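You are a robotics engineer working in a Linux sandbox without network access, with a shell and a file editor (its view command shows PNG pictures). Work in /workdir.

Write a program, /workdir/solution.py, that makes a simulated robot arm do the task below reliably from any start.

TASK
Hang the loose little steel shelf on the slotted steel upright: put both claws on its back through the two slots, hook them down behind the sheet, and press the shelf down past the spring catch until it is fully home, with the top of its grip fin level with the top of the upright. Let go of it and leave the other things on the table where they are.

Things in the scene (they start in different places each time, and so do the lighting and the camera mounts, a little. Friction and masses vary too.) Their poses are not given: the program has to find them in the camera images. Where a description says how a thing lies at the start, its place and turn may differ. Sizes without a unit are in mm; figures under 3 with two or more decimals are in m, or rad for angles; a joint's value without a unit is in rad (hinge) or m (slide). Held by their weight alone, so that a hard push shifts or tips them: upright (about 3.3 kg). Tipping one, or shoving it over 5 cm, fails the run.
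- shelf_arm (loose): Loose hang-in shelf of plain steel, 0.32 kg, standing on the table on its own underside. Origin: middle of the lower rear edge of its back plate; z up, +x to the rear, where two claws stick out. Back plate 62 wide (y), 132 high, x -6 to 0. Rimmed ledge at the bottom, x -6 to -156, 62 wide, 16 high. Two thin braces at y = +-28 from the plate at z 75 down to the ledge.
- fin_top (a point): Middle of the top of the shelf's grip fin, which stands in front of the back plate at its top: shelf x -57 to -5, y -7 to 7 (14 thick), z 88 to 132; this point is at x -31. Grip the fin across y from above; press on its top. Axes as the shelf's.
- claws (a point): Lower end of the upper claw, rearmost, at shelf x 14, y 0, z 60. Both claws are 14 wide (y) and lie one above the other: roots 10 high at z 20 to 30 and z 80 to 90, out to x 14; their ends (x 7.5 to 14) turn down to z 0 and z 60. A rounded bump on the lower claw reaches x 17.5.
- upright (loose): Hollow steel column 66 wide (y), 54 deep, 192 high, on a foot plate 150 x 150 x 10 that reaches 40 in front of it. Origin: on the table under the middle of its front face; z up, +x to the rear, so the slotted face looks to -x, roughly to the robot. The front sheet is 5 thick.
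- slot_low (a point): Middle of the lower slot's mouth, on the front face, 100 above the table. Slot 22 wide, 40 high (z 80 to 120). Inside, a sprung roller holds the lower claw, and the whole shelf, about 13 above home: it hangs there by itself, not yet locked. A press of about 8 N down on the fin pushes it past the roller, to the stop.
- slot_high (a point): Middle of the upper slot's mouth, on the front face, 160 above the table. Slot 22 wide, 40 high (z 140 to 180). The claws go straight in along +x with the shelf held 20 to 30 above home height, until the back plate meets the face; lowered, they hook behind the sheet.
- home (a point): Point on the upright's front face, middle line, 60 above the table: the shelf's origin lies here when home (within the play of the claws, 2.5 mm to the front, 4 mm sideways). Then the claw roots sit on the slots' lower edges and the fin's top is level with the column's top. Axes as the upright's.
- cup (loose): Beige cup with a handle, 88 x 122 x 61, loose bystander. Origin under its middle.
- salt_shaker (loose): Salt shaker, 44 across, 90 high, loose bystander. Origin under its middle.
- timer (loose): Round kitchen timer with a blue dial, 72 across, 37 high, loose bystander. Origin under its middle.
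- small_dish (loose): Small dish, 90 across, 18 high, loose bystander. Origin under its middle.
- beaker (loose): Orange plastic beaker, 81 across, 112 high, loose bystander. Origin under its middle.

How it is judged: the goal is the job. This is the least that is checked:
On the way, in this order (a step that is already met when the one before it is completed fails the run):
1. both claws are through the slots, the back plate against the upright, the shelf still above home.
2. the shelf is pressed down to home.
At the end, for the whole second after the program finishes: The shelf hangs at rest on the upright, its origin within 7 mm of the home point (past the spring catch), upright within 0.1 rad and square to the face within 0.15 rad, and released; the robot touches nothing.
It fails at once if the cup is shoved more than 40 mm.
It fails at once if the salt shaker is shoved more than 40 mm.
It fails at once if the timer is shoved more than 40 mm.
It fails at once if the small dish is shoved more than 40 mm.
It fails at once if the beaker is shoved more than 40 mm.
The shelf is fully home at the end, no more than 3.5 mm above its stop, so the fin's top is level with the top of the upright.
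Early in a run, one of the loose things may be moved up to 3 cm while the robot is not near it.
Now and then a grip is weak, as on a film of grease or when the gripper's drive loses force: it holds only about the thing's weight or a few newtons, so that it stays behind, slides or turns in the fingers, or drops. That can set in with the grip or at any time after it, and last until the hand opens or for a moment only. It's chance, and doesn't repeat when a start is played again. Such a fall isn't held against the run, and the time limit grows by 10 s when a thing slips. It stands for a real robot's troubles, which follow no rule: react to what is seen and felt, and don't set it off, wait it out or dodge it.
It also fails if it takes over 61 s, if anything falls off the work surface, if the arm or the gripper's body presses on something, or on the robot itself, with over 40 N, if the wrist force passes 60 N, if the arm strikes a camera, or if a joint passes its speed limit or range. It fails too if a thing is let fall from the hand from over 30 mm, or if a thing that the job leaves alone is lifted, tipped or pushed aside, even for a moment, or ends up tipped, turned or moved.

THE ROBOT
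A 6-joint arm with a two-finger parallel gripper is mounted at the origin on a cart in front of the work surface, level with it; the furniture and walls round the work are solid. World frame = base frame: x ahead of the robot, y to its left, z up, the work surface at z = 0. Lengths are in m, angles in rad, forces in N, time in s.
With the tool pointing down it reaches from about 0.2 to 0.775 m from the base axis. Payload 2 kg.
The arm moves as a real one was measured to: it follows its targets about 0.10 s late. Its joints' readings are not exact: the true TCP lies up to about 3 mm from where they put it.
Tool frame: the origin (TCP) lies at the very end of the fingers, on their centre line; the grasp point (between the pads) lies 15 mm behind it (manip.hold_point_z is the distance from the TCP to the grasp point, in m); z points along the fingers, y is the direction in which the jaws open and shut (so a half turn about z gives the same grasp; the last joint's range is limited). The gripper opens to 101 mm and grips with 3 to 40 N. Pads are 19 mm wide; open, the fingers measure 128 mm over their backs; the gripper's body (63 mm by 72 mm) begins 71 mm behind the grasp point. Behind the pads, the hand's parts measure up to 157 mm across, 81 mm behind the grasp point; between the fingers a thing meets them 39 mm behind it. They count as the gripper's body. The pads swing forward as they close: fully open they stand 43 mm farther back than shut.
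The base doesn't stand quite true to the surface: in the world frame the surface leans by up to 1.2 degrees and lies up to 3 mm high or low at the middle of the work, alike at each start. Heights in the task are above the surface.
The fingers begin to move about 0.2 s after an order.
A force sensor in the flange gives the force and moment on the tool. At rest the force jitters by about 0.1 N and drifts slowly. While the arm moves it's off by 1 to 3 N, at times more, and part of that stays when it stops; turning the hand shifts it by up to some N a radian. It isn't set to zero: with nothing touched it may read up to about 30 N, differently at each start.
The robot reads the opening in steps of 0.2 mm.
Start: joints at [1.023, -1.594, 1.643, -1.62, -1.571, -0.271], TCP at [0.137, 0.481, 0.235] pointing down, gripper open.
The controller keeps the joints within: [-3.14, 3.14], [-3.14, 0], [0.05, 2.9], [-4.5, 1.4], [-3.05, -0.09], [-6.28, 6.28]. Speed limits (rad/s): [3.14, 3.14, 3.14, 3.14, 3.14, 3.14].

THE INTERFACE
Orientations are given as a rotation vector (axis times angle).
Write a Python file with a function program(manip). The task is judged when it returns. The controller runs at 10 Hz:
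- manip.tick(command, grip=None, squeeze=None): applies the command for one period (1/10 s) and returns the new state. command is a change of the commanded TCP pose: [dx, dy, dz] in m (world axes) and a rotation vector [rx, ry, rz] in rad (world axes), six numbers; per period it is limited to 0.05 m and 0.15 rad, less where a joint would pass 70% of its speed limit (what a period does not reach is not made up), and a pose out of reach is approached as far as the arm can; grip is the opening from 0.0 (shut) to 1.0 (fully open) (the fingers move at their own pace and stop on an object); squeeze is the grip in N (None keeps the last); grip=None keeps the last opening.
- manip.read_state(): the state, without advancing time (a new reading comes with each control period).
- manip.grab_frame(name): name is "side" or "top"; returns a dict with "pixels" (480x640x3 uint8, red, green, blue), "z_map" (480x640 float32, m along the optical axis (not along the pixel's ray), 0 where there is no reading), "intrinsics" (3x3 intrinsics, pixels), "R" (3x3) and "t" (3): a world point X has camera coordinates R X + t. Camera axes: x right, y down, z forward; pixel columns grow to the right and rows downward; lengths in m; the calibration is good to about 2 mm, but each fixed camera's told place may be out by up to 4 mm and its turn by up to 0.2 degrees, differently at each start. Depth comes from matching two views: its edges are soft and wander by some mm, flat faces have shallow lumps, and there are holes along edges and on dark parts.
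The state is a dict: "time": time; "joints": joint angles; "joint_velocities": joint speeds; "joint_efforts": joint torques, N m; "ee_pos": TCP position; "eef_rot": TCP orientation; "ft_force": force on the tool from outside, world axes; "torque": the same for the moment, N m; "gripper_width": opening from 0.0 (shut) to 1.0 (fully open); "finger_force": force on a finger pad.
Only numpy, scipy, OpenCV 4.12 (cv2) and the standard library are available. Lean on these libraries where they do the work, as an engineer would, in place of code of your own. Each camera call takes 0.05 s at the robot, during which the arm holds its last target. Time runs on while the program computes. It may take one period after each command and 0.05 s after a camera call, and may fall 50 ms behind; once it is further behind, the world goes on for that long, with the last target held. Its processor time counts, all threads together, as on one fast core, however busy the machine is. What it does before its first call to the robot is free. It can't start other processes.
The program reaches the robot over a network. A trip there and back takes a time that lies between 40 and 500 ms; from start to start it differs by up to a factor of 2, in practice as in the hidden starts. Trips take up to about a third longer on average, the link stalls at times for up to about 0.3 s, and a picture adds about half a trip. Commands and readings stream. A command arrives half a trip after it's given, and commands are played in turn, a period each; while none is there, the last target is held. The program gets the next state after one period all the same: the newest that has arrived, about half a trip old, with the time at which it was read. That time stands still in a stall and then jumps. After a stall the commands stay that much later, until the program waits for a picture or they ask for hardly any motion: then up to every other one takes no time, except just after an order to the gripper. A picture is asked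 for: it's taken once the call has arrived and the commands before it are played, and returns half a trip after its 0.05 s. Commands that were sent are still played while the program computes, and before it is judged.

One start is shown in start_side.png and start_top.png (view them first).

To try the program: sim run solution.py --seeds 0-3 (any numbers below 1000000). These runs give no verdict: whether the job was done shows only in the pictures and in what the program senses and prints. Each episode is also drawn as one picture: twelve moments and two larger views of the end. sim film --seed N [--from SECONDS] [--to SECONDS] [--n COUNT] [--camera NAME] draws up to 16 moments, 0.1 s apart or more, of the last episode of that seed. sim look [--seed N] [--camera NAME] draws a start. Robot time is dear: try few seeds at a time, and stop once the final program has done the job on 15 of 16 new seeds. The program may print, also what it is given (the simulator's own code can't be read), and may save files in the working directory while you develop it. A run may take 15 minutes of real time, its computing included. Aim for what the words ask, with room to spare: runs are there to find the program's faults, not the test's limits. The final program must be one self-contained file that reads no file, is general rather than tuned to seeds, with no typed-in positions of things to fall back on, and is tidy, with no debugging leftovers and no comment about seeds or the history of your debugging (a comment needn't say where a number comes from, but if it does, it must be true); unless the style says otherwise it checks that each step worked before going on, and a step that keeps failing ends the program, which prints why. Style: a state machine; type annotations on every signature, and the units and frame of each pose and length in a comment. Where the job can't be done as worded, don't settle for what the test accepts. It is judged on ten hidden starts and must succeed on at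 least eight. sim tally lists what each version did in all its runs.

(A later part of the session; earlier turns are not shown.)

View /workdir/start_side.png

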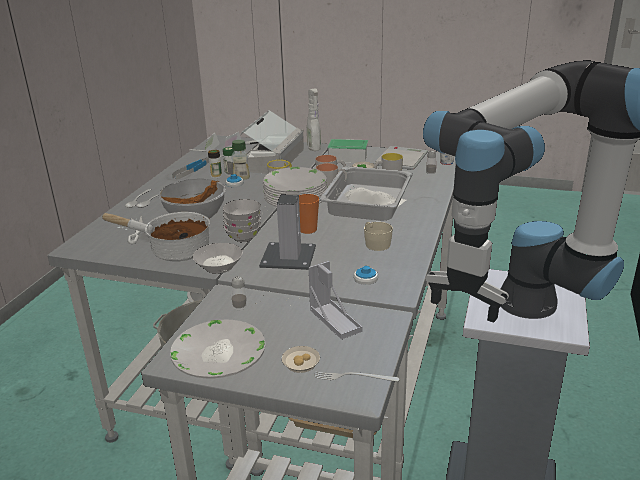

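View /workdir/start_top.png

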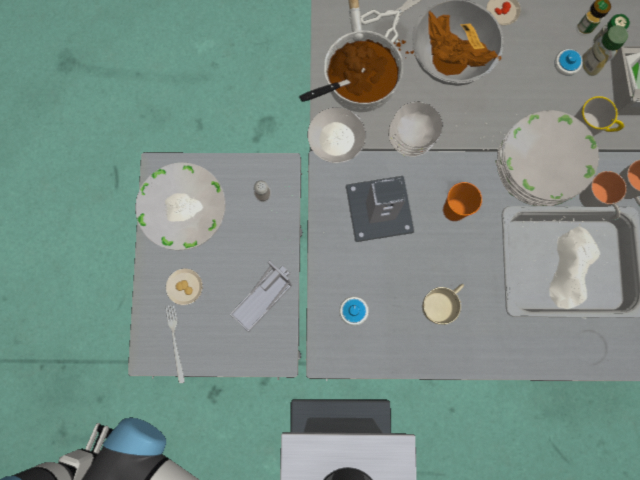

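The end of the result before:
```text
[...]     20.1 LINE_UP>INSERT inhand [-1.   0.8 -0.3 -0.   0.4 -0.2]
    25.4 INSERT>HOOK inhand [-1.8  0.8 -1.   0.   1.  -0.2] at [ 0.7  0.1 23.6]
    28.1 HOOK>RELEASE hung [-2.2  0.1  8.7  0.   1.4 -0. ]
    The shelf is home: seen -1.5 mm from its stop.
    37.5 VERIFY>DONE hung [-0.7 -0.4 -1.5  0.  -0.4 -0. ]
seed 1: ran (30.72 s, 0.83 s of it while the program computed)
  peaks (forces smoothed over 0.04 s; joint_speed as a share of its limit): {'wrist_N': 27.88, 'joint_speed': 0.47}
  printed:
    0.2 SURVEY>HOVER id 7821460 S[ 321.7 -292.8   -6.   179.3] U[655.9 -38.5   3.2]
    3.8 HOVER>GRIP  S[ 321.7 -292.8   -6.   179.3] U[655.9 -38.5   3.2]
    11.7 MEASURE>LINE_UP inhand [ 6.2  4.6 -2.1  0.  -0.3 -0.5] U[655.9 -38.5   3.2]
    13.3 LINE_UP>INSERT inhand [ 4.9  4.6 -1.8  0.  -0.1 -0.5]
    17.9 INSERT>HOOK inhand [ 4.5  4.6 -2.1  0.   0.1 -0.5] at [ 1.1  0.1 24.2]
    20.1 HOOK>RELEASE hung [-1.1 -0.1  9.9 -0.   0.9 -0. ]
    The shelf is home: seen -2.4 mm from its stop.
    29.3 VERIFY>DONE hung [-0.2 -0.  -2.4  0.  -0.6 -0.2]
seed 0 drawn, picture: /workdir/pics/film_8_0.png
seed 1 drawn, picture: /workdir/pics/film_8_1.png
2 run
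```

```bash
cd /workdir; cat > lg.py <<'E'
import sys,pickle,numpy as np
from dev import *
log,fr=pickle.load(open(f'data/run_{sys.argv[1]}.pkl','rb'))
U=fr[-1][4]['upright'][0];t0,t1=float(sys.argv[2]),float(sys.argv[3]);k=int(sys.argv[4]) if len(sys.argv)>4 else 1
for tag,T,s in log[::k]:
    if t0<=s['time']<=t1:print(tag,'%.2f'%s['time'],transform(inverse(U),T[:3,3])*1000,(s['ee_pos']-T[:3,3])@U[:3,:3]*1000,s['ft_force']@U[:3,:3],round(s['gripper_width']*101,1),round(s['finger_force'],1))
E
cat > fr.py <<'E'
import sys,pickle,numpy as np,cv2
log,fr=pickle.load(open(f'data/run_{sys.argv[1]}.pkl','rb'))
ims=[]
for tag,n,d,s,j in fr:
    im=d['pixels'][140:380,220:540,::-1] if n=='top' else d['pixels'][130:370,200:520,::-1]
    ims.append(cv2.putText(cv2.resize(im,None,fx=1.5,fy=1.5),f"{tag} {s['time']:.1f}",(5,20),0,.7,(0,0,255),2))
if len(sys.argv)>2: ims=ims[int(sys.argv[2]):int(sys.argv[3])]
while len(ims)%4:ims.append(ims[0]*0)
cv2.imwrite('m.png',np.vstack([np.hstack(ims[i:i+4]) for i in range(0,len(ims),4)]))
E
python3 lg.py 7821466 3 7; python3 lg.py 7821460 4.5 7;python3 lg.py 7821460 14 27 2; python3 fr.py 7821466; sim film --seed 1 --from 2 --to 6.5 --n 12 --camera top
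```

View /workdir/m.png

```text
HOVER 3.04 [ -73.4 -155.1  235. ] [-6.9 17.  -0. ] [ 8.9 -2.2 -5.6] 70.0 0.0
HOVER 3.14 [ -73.4 -155.1  235. ] [-1.6  3.8 -0.2] [ 9.1 -3.5 -7. ] 70.0 0.0
HOVER 3.23 [ -73.4 -155.1  235. ] [-0.2  0.3 -0.2] [ 8.9 -2.  -7.2] 70.0 0.0
HOVER 3.33 [ -73.4 -155.1  235. ] [-0.  -0.  -0.1] [ 8.5 -1.3 -6.8] 70.0 0.0
HOVER 3.43 [ -73.4 -155.1  235. ] [-0.  0. -0.] [ 8.4 -1.4 -6.8] 70.0 0.0
GRIP 3.77 [ -73.4 -155.1  230. ] [ 0.1 -0.   4.8] [ 8.4 -1.7 -5.9] 70.0 0.0
GRIP 3.87 [ -73.4 -155.1  220.1] [ 0.1 -0.  11.6] [ 8.7 -1.6 -6.3] 70.0 0.0
GRIP 3.97 [ -73.4 -155.1  205.2] [ 0.2 -0.1 18.5] [ 8.3 -1.8 -6.5] 70.0 0.0
GRIP 4.08 [ -73.4 -155.1  185.4] [ 0.2 -0.1 24.1] [ 9.3 -2.2 -5.1] 70.0 0.0
GRIP 4.17 [ -73.4 -155.1  165.5] [ 0.3 -0.1 27.4] [ 8.4 -3.1 -6.6] 70.0 0.0
GRIP 4.28 [ -73.4 -155.1  145.6] [ 0.2 -0.1 25.9] [ 9.  -1.7 -5.8] 70.0 0.0
GRIP 4.38 [ -73.4 -155.1  125.8] [ 0.2 -0.1 25.8] [ 7.6 -0.5 -6.3] 70.0 0.0
GRIP 4.47 [ -73.4 -155.1  110.9] [ 0.1 -0.  21.1] [ 9.  -0.5 -8.1] 70.0 0.0
GRIP 4.58 [ -73.4 -155.1  101. ] [-0.   0.  14.7] [ 8.7 -1.4 -8.3] 70.0 0.0
GRIP 4.67 [ -73.4 -155.1   96. ] [-0.1  0.   8.3] [ 8.6 -2.1 -7.6] 70.0 0.0
GRIP 4.78 [ -73.4 -155.1   96. ] [-0.2  0.1  1.8] [ 8.4 -2.6 -7.4] 70.0 0.0
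GRIP 4.87 [ -73.4 -155.1   96. ] [-0.1  0.1  0.1] [ 8.5 -2.  -6.8] 70.0 0.0
GRIP 4.97 [ -73.4 -155.1   96. ] [-0.  0. -0.] [ 8.5 -1.9 -7.3] 70.0 0.0
GRIP 5.08 [ -73.4 -155.1   96. ] [-0.  0. -0.] [ 8.6 -1.9 -7. ] 70.0 0.0
GRIP 5.17 [ -73.4 -155.1   96. ] [-0. -0.  0.] [ 8.3 -1.8 -6.9] 70.0 0.0
GRIP 5.28 [ -73.4 -155.1   96. ] [-0. -0.  0.] [ 8.5 -1.8 -7.3] 64.0 0.0
GRIP 5.38 [ -73.4 -155.1   96. ] [-0.  0. -0.] [ 8.6 -1.5 -7.3] 51.1 0.0
GRIP 5.47 [ -73.4 -155.1   96. ] [0. 0. 0.] [ 7.6 -1.  -4.3] 39.6 1.5
GRIP 5.58 [ -73.4 -155.1   96. ] [0.1 0.1 0.1] [ 8.9  0.5 -6.2] 25.8 0.6
GRIP 5.67 [ -73.4 -155.1   96. ] [0.1 0.  0.1] [ 8.6 -0.1  3.7] 13.8 22.0
GRIP 5.78 [ -73.4 -155.1   96. ] [ 0.3 -0.1  0.4] [ 9.  -1.9 -3.1] 13.1 36.7
GRIP 5.88 [ -73.4 -155.1   96. ] [ 0.2 -0.1  0.3] [ 8.  -2.8 -4.8] 13.1 35.6
CARRY 5.97 [ -73.4 -155.1   99.7] [ 0.  -0.  -3.5] [ 9.5 -2.8 -7.9] 13.8 9.1
CARRY 6.08 [ -73.4 -155.1  107.1] [-0.1 -0.  -8.3] [ 8.6 -1.5 -8.8] 13.8 8.5
CARRY 6.17 [ -73.4 -155.1  118.2] [ -0.2  -0.  -13.8] [ 8.4 -2.3 -8.1] 13.8 7.9
CARRY 6.28 [ -73.4 -155.1  133. ] [ -0.1  -0.  -18. ] [ 7.9 -2.1 -8.6] 13.8 7.4
CARRY 6.38 [ -73.4 -155.1  147.8] [ -0.   -0.  -19.3] [ 9.5 -1.8 -8.7] 13.5 7.4
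CARRY 6.47 [ -73.4 -155.1  162.5] [  0.1  -0.  -20.5] [ 7.6 -2.3 -7.4] 1.3 0.0
RETREAT 6.58 [ -73.4 -155.1  162.5] [ 0.2 -0.1 -5.1] [ 8.  -1.9 -5.6] -0.0 0.0
RETREAT 6.67 [ -73.4 -155.1  162.5] [ 0.3 -0.1 -0.3] [ 8.5 -1.3 -6.8] -0.0 0.0
RETREAT 6.78 [ -73.4 -155.1  162.5] [ 0.1 -0.   0. ] [ 8.6 -1.4 -7.6] 6.2 0.0
RETREAT 6.88 [ -73.4 -155.1  162.5] [0. 0. 0.] [ 8.4 -1.3 -7.7] 18.8 0.0
RETREAT 6.97 [ -73.4 -155.1  162.5] [-0.  0.  0.] [ 8.5 -1.  -7.6] 31.5 0.0
GRIP 4.57 [-315.1 -237.4  110.9] [ 0.1 -0.2 22.6] [-4.6 -4.  -1.6] 70.0 0.0
GRIP 4.67 [-315.1 -237.4  101. ] [-0.  -0.  15.9] [-5.1 -4.3 -3. ] 70.0 0.0
GRIP 4.77 [-315.1 -237.4   96. ] [-0.1  0.1  9. ] [-5.5 -3.8 -1.8] 70.0 0.0
GRIP 4.87 [-315.1 -237.4   96. ] [-0.1  0.1  2.2] [-5.3 -4.  -1.8] 70.0 0.0
GRIP 4.97 [-315.1 -237.4   96. ] [-0.1  0.1  0.2] [-6.  -4.5 -1.8] 70.0 0.0
GRIP 5.07 [-315.1 -237.4   96. ] [-0.  0. -0.] [-5.9 -4.5 -1.3] 70.0 0.0
GRIP 5.17 [-315.1 -237.4   96. ] [-0.  0. -0.] [-5.9 -4.  -1.5] 70.0 0.0
GRIP 5.27 [-315.1 -237.4   96. ] [-0.  0. -0.] [-5.9 -3.8 -1.2] 70.0 0.0
GRIP 5.37 [-315.1 -237.4   96. ] [ 0. -0.  0.] [-5.7 -4.  -1.3] 64.9 0.0
GRIP 5.47 [-315.1 -237.4   96. ] [ 0.  -0.1  0.1] [-6.6 -6.  -0.5] 52.2 0.5
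GRIP 5.57 [-315.1 -237.4   96. ] [ 0.  -0.1  0.1] [-6.  -4.7 -0.6] 39.6 0.3
GRIP 5.67 [-315.1 -237.4   96. ] [ 0.  -0.1  0.1] [-6.4 -5.  -0.7] 26.8 0.3
GRIP 5.77 [-315.1 -237.4   96. ] [ 0.  -0.1  0.1] [-7.7 -2.4 13.4] 14.6 17.5
GRIP 5.87 [-315.1 -237.4   96. ] [ 0.2 -0.4  0.5] [-5.3 -4.2  3.5] 13.1 34.8
GRIP 5.97 [-315.1 -237.4   96. ] [ 0.2 -0.4  0.5] [-6.  -4.1  3.3] 13.1 34.8
CARRY 6.07 [-315.1 -237.4   99.5] [ 0.2 -0.4 -3. ] [-5.2 -5.1  0.4] 13.1 34.5
CARRY 6.17 [-315.1 -237.4  106.5] [-0.2  0.2 -8.6] [-6.2 -4.4 -5.8] 13.1 34.2
CARRY 6.27 [-315.1 -237.4  117.1] [ -0.2   0.3 -13.9] [-6.3 -3.5 -5.5] 13.1 34.2
CARRY 6.37 [-315.1 -237.4  131.1] [ -0.2   0.2 -19.1] [-6.1 -3.9 -7. ] 13.1 34.2
CARRY 6.47 [-315.1 -237.4  145.1] [ -0.1   0.2 -20.7] [-5.5 -4.1 -6.4] 13.1 34.2
CARRY 6.57 [-315.1 -237.4  159.2] [ -0.1   0.1 -20.9] [-6.1 -3.1 -5.4] 13.1 34.2
CARRY 6.67 [-315.1 -237.4  173.2] [ -0.    0.1 -20.9] [-6.5 -4.4 -4.3] 13.1 34.2
CARRY 6.77 [-315.1 -237.4  187.3] [ -0.    0.1 -20.9] [-5.9 -4.3 -4.7] 13.1 34.2
CARRY 6.86 [-315.1 -237.4  197.8] [ -0.    0.1 -18.6] [-5.  -2.7 -5.4] 13.1 34.2
CARRY 6.97 [-315.1 -237.4  204.8] [ -0.    0.  -12.4] [-6.3 -3.2 -3.9] 13.1 34.2
INSERT 14.08 [-60.   -4.9 182.7] [-0.2  0.1 -0.3] [ 0.4  4.7 -5.3] 13.1 34.3
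INSERT 14.28 [-60.   -4.9 182.7] [-0.2  0.1 -0.3] [ 0.4  4.7 -5.3] 13.1 34.3
INSERT 14.48 [-57.6  -4.9 182.7] [-1.9  0.1 -0.3] [-0.2  4.8 -5.8] 13.1 34.3
INSERT 14.68 [-55.2  -4.9 182.7] [-1.9  0.1 -0.3] [ 0.4  4.5 -5. ] 13.1 34.3
INSERT 14.88 [-52.8  -4.9 182.7] [-1.9  0.1 -0.3] [ 0.4  4.5 -4.7] 13.1 34.3
INSERT 15.08 [-50.4  -4.9 182.7] [-1.9  0.1 -0.3] [ 0.2  3.5 -4.8] 13.1 34.3
INSERT 15.28 [-48.   -4.9 182.7] [-1.9  0.1 -0.3] [-0.   4.3 -5.7] 13.1 34.3
INSERT 15.48 [-45.6  -4.9 182.7] [-1.9  0.  -0.3] [ 0.3  3.6 -4.8] 13.1 34.3
INSERT 15.68 [-43.4  -4.9 182.7] [-1.7  0.1 -0.4] [-0.1  4.4 -5.5] 13.1 34.3
INSERT 15.88 [-42.   -4.9 182.7] [-1.   0.  -0.3] [-0.4  4.2 -5.1] 13.1 34.3
INSERT 16.07 [-42.   -4.9 182.7] [-0.2  0.1 -0.4] [-0.5  4.1 -5.1] 13.1 34.3
INSERT 16.28 [-41.   -4.9 182.7] [-0.9  0.1 -0.3] [-0.5  4.2 -5.2] 13.1 34.3
INSERT 16.48 [-40.   -4.9 182.7] [-0.9  0.1 -0.3] [-0.5  3.6 -4.9] 13.1 34.3
INSERT 16.68 [-39.   -4.9 182.7] [-0.9  0.  -0.3] [-0.3  4.2 -4.4] 13.1 34.3
INSERT 16.88 [-38.   -4.9 182.7] [-0.9  0.1 -0.3] [-0.1  3.9 -4.9] 13.1 34.3
INSERT 17.08 [-37.   -4.9 182.7] [-0.9  0.1 -0.3] [-0.2  3.8 -4.7] 13.1 34.3
INSERT 17.28 [-36.   -4.9 182.7] [-0.9  0.  -0.4] [ 0.1  4.3 -4.4] 13.1 34.3
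INSERT 17.48 [-35.5  -4.9 182.7] [-0.9  0.  -0.5] [-5.4  3.9 -4.1] 13.1 34.2
INSERT 17.68 [-35.7  -4.9 182.7] [-0.5  0.  -0.5] [-5.   4.2 -4.4] 13.1 34.2
HOOK 18.02 [-36.   -4.9 181.9] [-0.4  0.   0.3] [-1.8  4.5 -4.8] 13.1 34.4
HOOK 18.22 [-36.   -4.9 180.3] [-0.4  0.1  0.8] [-1.6  3.8 -3.6] 13.1 34.5
HOOK 18.42 [-36.   -4.9 178.7] [-0.4  0.1  0.8] [-1.9  3.9 -3.9] 13.1 34.4
HOOK 18.62 [-36.   -4.9 177.1] [-0.4  0.1  0.8] [-1.2  4.3 -4.4] 13.1 34.4
HOOK 18.82 [-36.   -4.9 175.5] [-0.4  0.1  0.8] [-1.4  3.7 -4.5] 13.1 34.4
HOOK 19.02 [-36.   -4.9 173.9] [-0.4  0.   0.7] [-1.3  3.4 -4.2] 13.1 34.4
HOOK 19.22 [-36.   -4.9 172.3] [-0.4  0.1  0.8] [-1.7  3.8 -3.1] 13.1 34.7
HOOK 19.42 [-36.   -4.9 170.7] [-0.5  0.1  0.7] [-1.3  4.  -4.7] 13.1 34.5
HOOK 19.62 [-36.   -4.9 169.1] [-0.5  0.1  0.6] [-2.9  4.2 -2.6] 13.1 34.7
HOOK 19.82 [-36.   -4.9 168.3] [-0.5 -0.   0.6] [-6.6  4.3  5.5] 13.1 35.8
HOOK 20.02 [-36.   -4.9 168.3] [-0.7 -0.1 -0. ] [-5.8  3.7  1.5] 13.1 35.2
RELEASE 20.34 [-36.   -4.9 168.3] [-0.7 -0.1 -0.1] [-5.8  3.8  1.4] 13.1 35.2
RELEASE 20.54 [-36.   -4.9 168.3] [ 0. -0.  0.] [ 0.7  3.6 -1.5] 30.9 0.0
RELEASE 20.74 [-36.   -4.9 168.3] [-0. -0. -0.] [ 0.8  3.5 -1.6] 40.1 0.0
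RELEASE 20.94 [-35.4  -4.9 170.9] [-0.6  0.  -2.6] [ 0.7  3.4 -2. ] 40.1 0.0
RELEASE 21.14 [-32.4  -5.  183.8] [ -2.4   0.  -10. ] [ 0.5  4.  -3.6] 40.1 0.0
RELEASE 21.34 [-27.6  -5.  204.4] [ -3.5   0.  -15. ] [ 0.5  4.2 -2.5] 40.1 0.0
RELEASE 21.54 [-24.6  -5.  217.3] [-2.  -0.  -8.9] [ 0.8  4.4 -2.1] 40.1 0.0
PRESS 21.74 [-24.   -5.  219.9] [-0.3 -0.  -1.3] [ 0.3  4.  -1.8] 40.1 0.0
PRESS 21.94 [-24.   -5.  219.9] [ 0. -0.  0.] [ 0.9  4.2 -2.2] 35.9 0.0
PRESS 22.14 [-24.   -5.  219.9] [-0.  0. -0.] [ 1.   4.5 -2.4] 10.6 0.0
PRESS 22.34 [-24.   -5.  219.9] [ 0. -0. -0.] [ 1.   4.4 -2.2] -0.0 0.0
PRESS 22.54 [-24.   -5.  210.9] [ 0.1 -0.   6.4] [ 0.9  4.5 -1.3] -0.0 0.0
PRESS 22.74 [-24.   -5.  210.9] [-0.1  0.   0.2] [ 1.1  3.9 -1.8] -0.0 0.0
PRESS 22.94 [-24.   -5.  210.9] [-0. -0. -0.] [ 1.4  4.5 -1.5] -0.0 0.0
PRESS 23.14 [-24.   -5.  210.9] [-0. -0. -0.] [ 1.2  4.5 -1.1] -0.0 0.0
PRESS 23.34 [-24.   -5.  209.3] [ 0.  -0.   1.2] [ 0.4  4.2 -1.3] -0.0 0.0
PRESS 23.54 [-24.   -5.  207.7] [-0.  -0.   1.2] [ 0.9  4.7 -1.3] -0.0 0.0
PRESS 23.74 [-24.   -5.  206.1] [-0.  -0.   1.2] [ 0.8  4.  -1.6] -0.0 0.0
PRESS 23.94 [-24.   -5.  204.5] [ 0.1 -0.1  1.5] [1.2 4.2 3.2] 0.0 2.5
PRESS 24.14 [-24.   -5.  202.9] [ 0.4 -0.1  1.8] [2.  4.5 2.9] 0.0 2.3
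PRESS 24.34 [-24.   -5.  201.3] [ 0.2 -0.   1.5] [ 1.6  3.4 -0.1] 0.0 0.7
PRESS 24.54 [-24.   -5.  199.7] [-0.  -0.   1.2] [ 1.1  4.  -1.9] -0.0 0.0
PRESS 24.74 [-24.   -5.  198.1] [-0.  -0.   1.2] [ 1.2  4.4 -1.5] -0.0 0.0
PRESS 24.94 [-24.   -5.  196.5] [ 0.  -0.   1.2] [ 1.1  4.2 -1.6] -0.0 0.0
PRESS 25.14 [-24.   -5.  194.9] [-0.  -0.   1.2] [ 1.5  4.2 -1. ] -0.0 0.0
PRESS 25.34 [-24.   -5.  193.3] [-0.  -0.   1.2] [ 0.9  4.5 -1.3] -0.0 0.0
PRESS 25.54 [-24.   -5.  191.7] [ 0.1 -0.   1.4] [-1.1  4.4  4.2] 0.0 3.0
PRESS 25.74 [-24.   -5.  190.1] [ 0.3 -0.2  2.7] [-5.2  4.9 18. ] 0.0 9.8
PRESS 25.94 [-24.   -5.  190.1] [ 0.4 -0.3  2.5] [-7.5  5.7 25.4] 0.2 13.3
PRESS 26.14 [-24.   -5.  190.1] [ 0.4 -0.3  2.5] [-7.3  5.4 24.8] 0.2 13.3
PRESS 26.34 [-24.   -5.  192.6] [ 0.4 -0.3  0. ] [-6.9  5.7 23.8] 0.2 12.7
PRESS 26.54 [-24.   -5.  205.5] [-0.1 -0.  -9.9] [ 0.5  3.7 -3. ] -0.0 0.0
PRESS 26.74 [-24.   -5.  226.1] [ -0.    0.  -15.1] [ 0.1  3.5 -1.9] -0.0 0.0
PRESS 26.93 [-24.   -5.  244.1] [  0.1  -0.  -13.5] [ 0.4  4.6 -1.1] -0.0 0.0
picture: /workdir/pics/part_1_1.png
```

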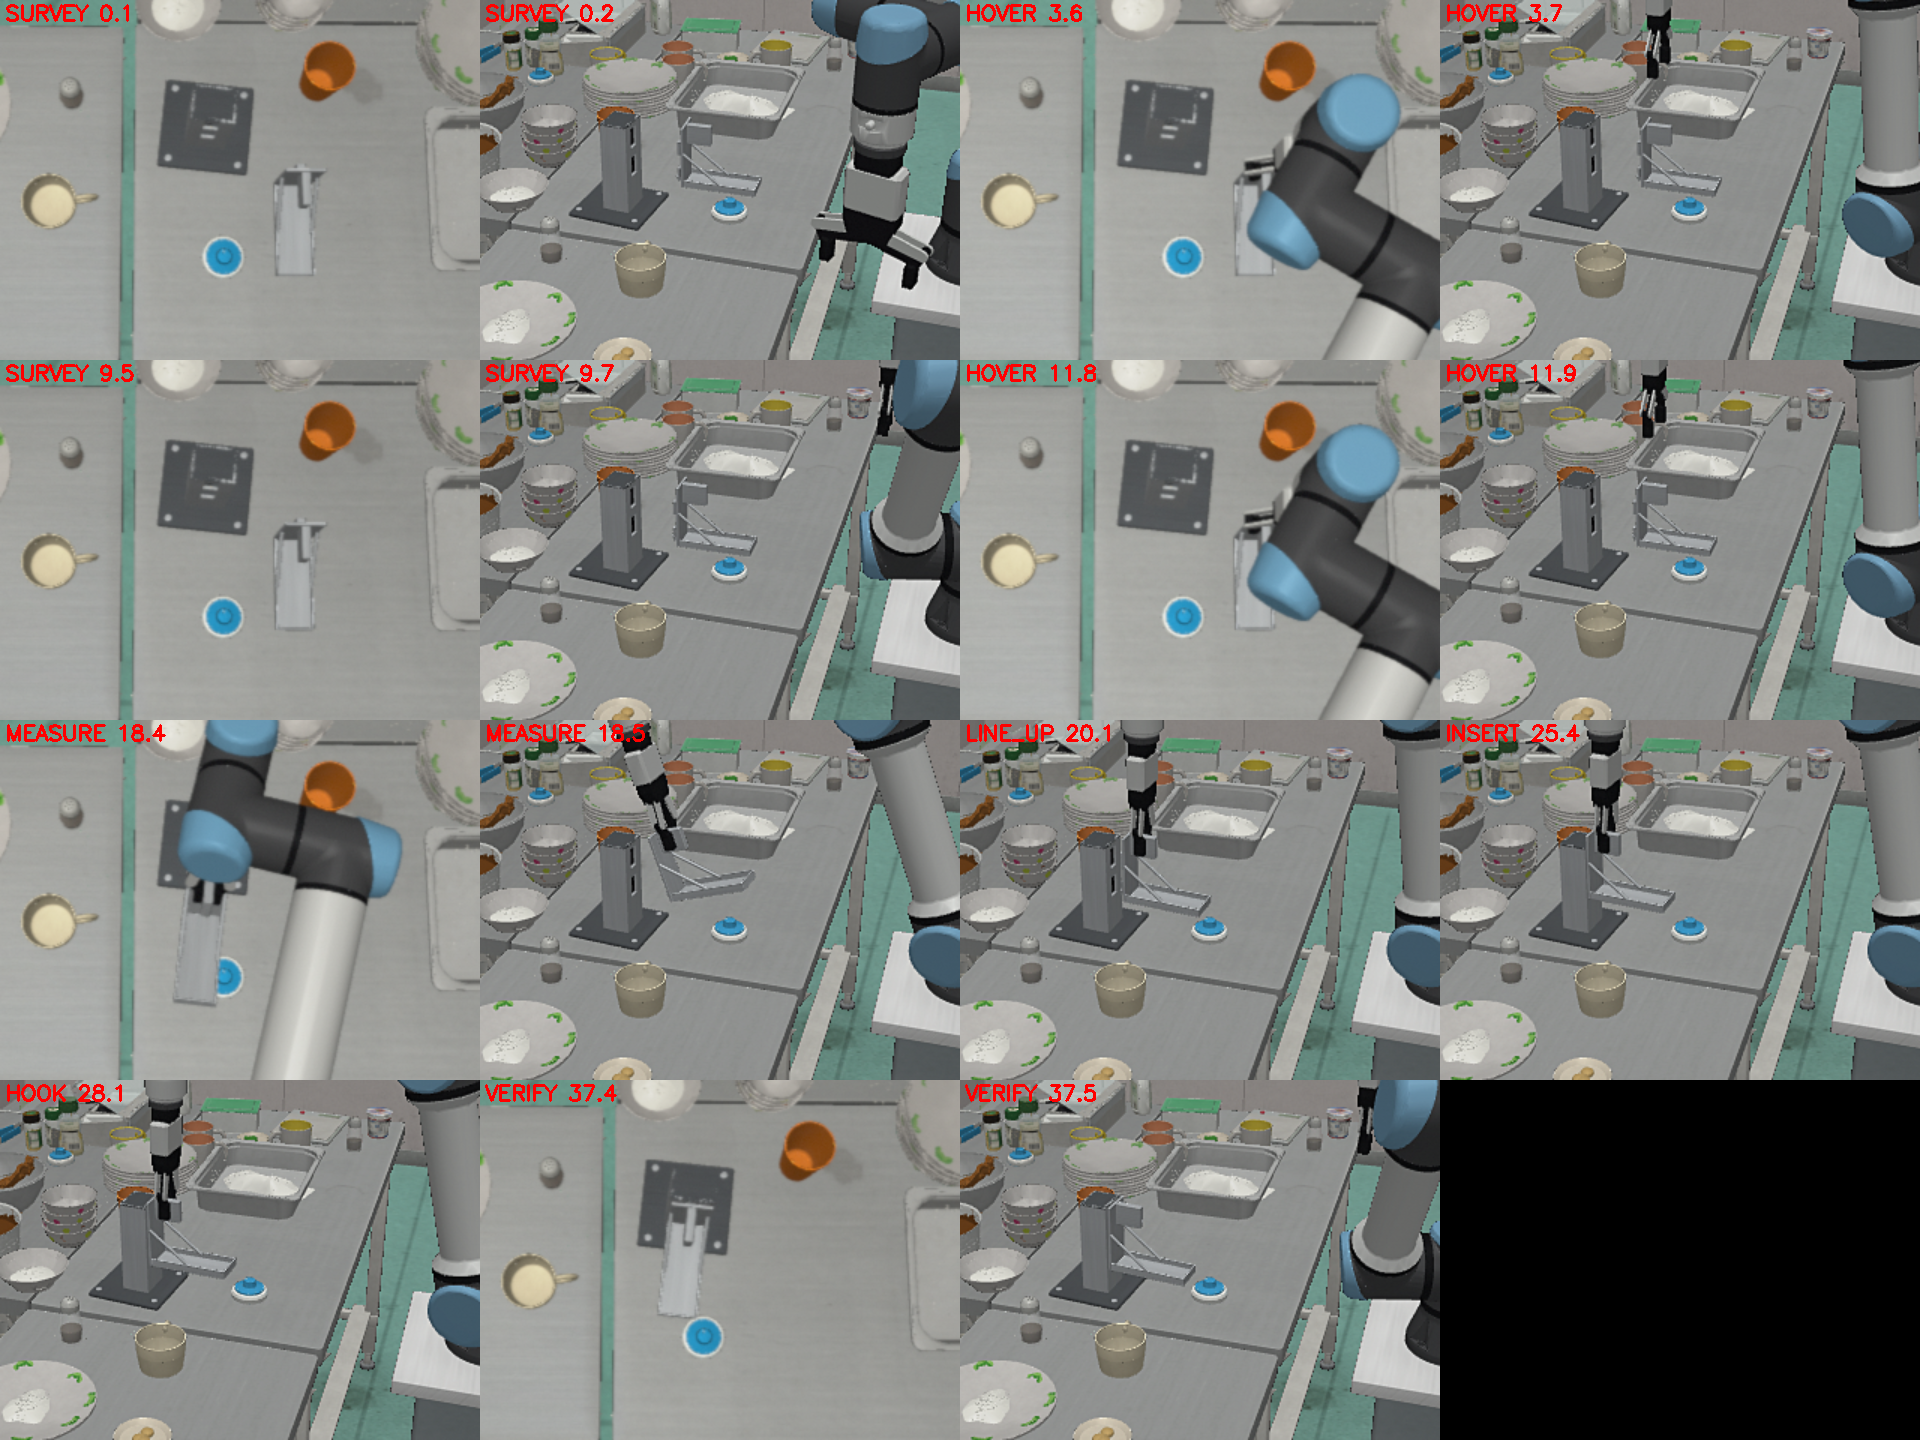

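View /workdir/pics/part_1_1.png

```bash
cd /workdir; cat > t4.py <<'E'
from dev import *
def mk(n,d):
    T=np.eye(4);T[:3,:3]=d['R'];T[:3,3]=d['t'];return View(n,d['pixels'],d['z_map'],d['intrinsics'],T)
if __name__=='__main__':
  ims=[]
  for r in('7821466','7821460'):
    log,fr=pickle.load(open(f'data/run_{r}.pkl','rb'))
    j=fr[3][4];S=Thing(SHELF,*j['shelf']);w=mk(*fr[1][1:3]).window(SHELF,S.pose,20)
    for i in(1,3):
        side=S.agreeing(mk(*fr[i][1:3]));m,p=Patch(side,SHELF,S.pose,21).best_shift(S.pose,16);print(m,f6(p)-f6(S.pose))
        ims.append(cv2.resize(side.pixels[w[1]:w[1]+100,w[0]:w[0]+100,::-1],None,fx=4,fy=4))
  cv2.imwrite('m.png',np.hstack(ims))
E
python3 t4.py
```

View /workdir/m.png

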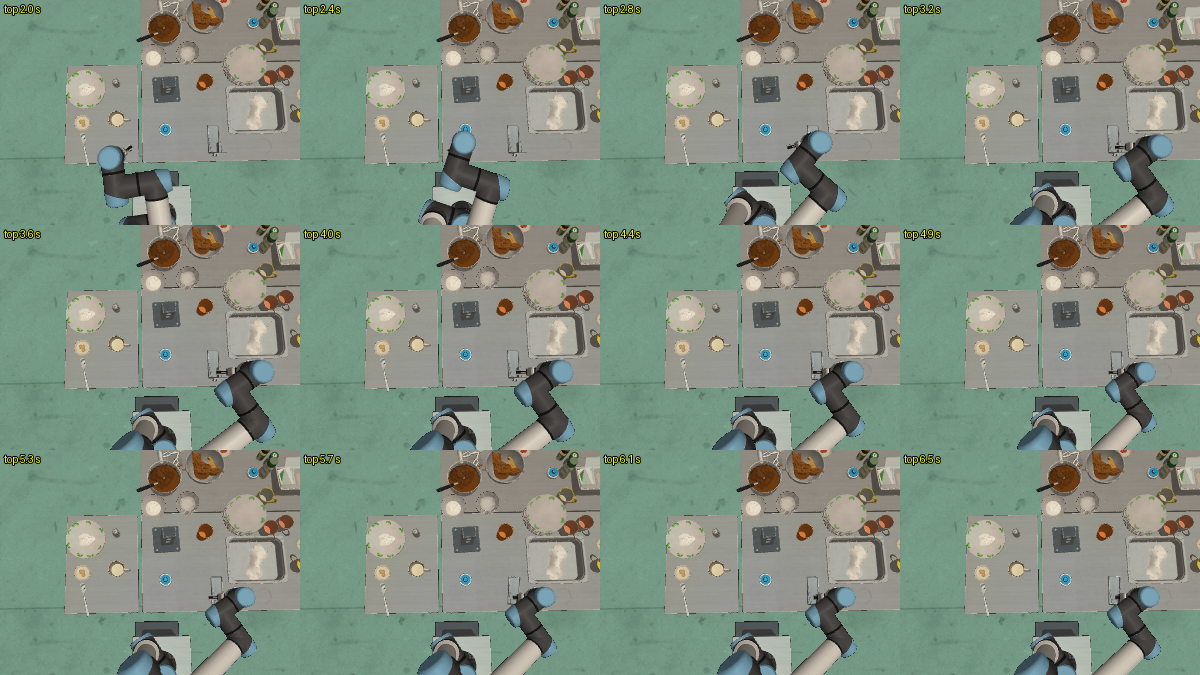

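```text
0.5788236154633871 [0. 0. 0. 0. 0. 0.]
0.5806127026851751 [0. 0. 0. 0. 0. 0.]
0.6548793297086547 [0. 0. 0. 0. 0. 0.]
0.6555242733219265 [0. 0. 0. 0. 0. 0.]
```

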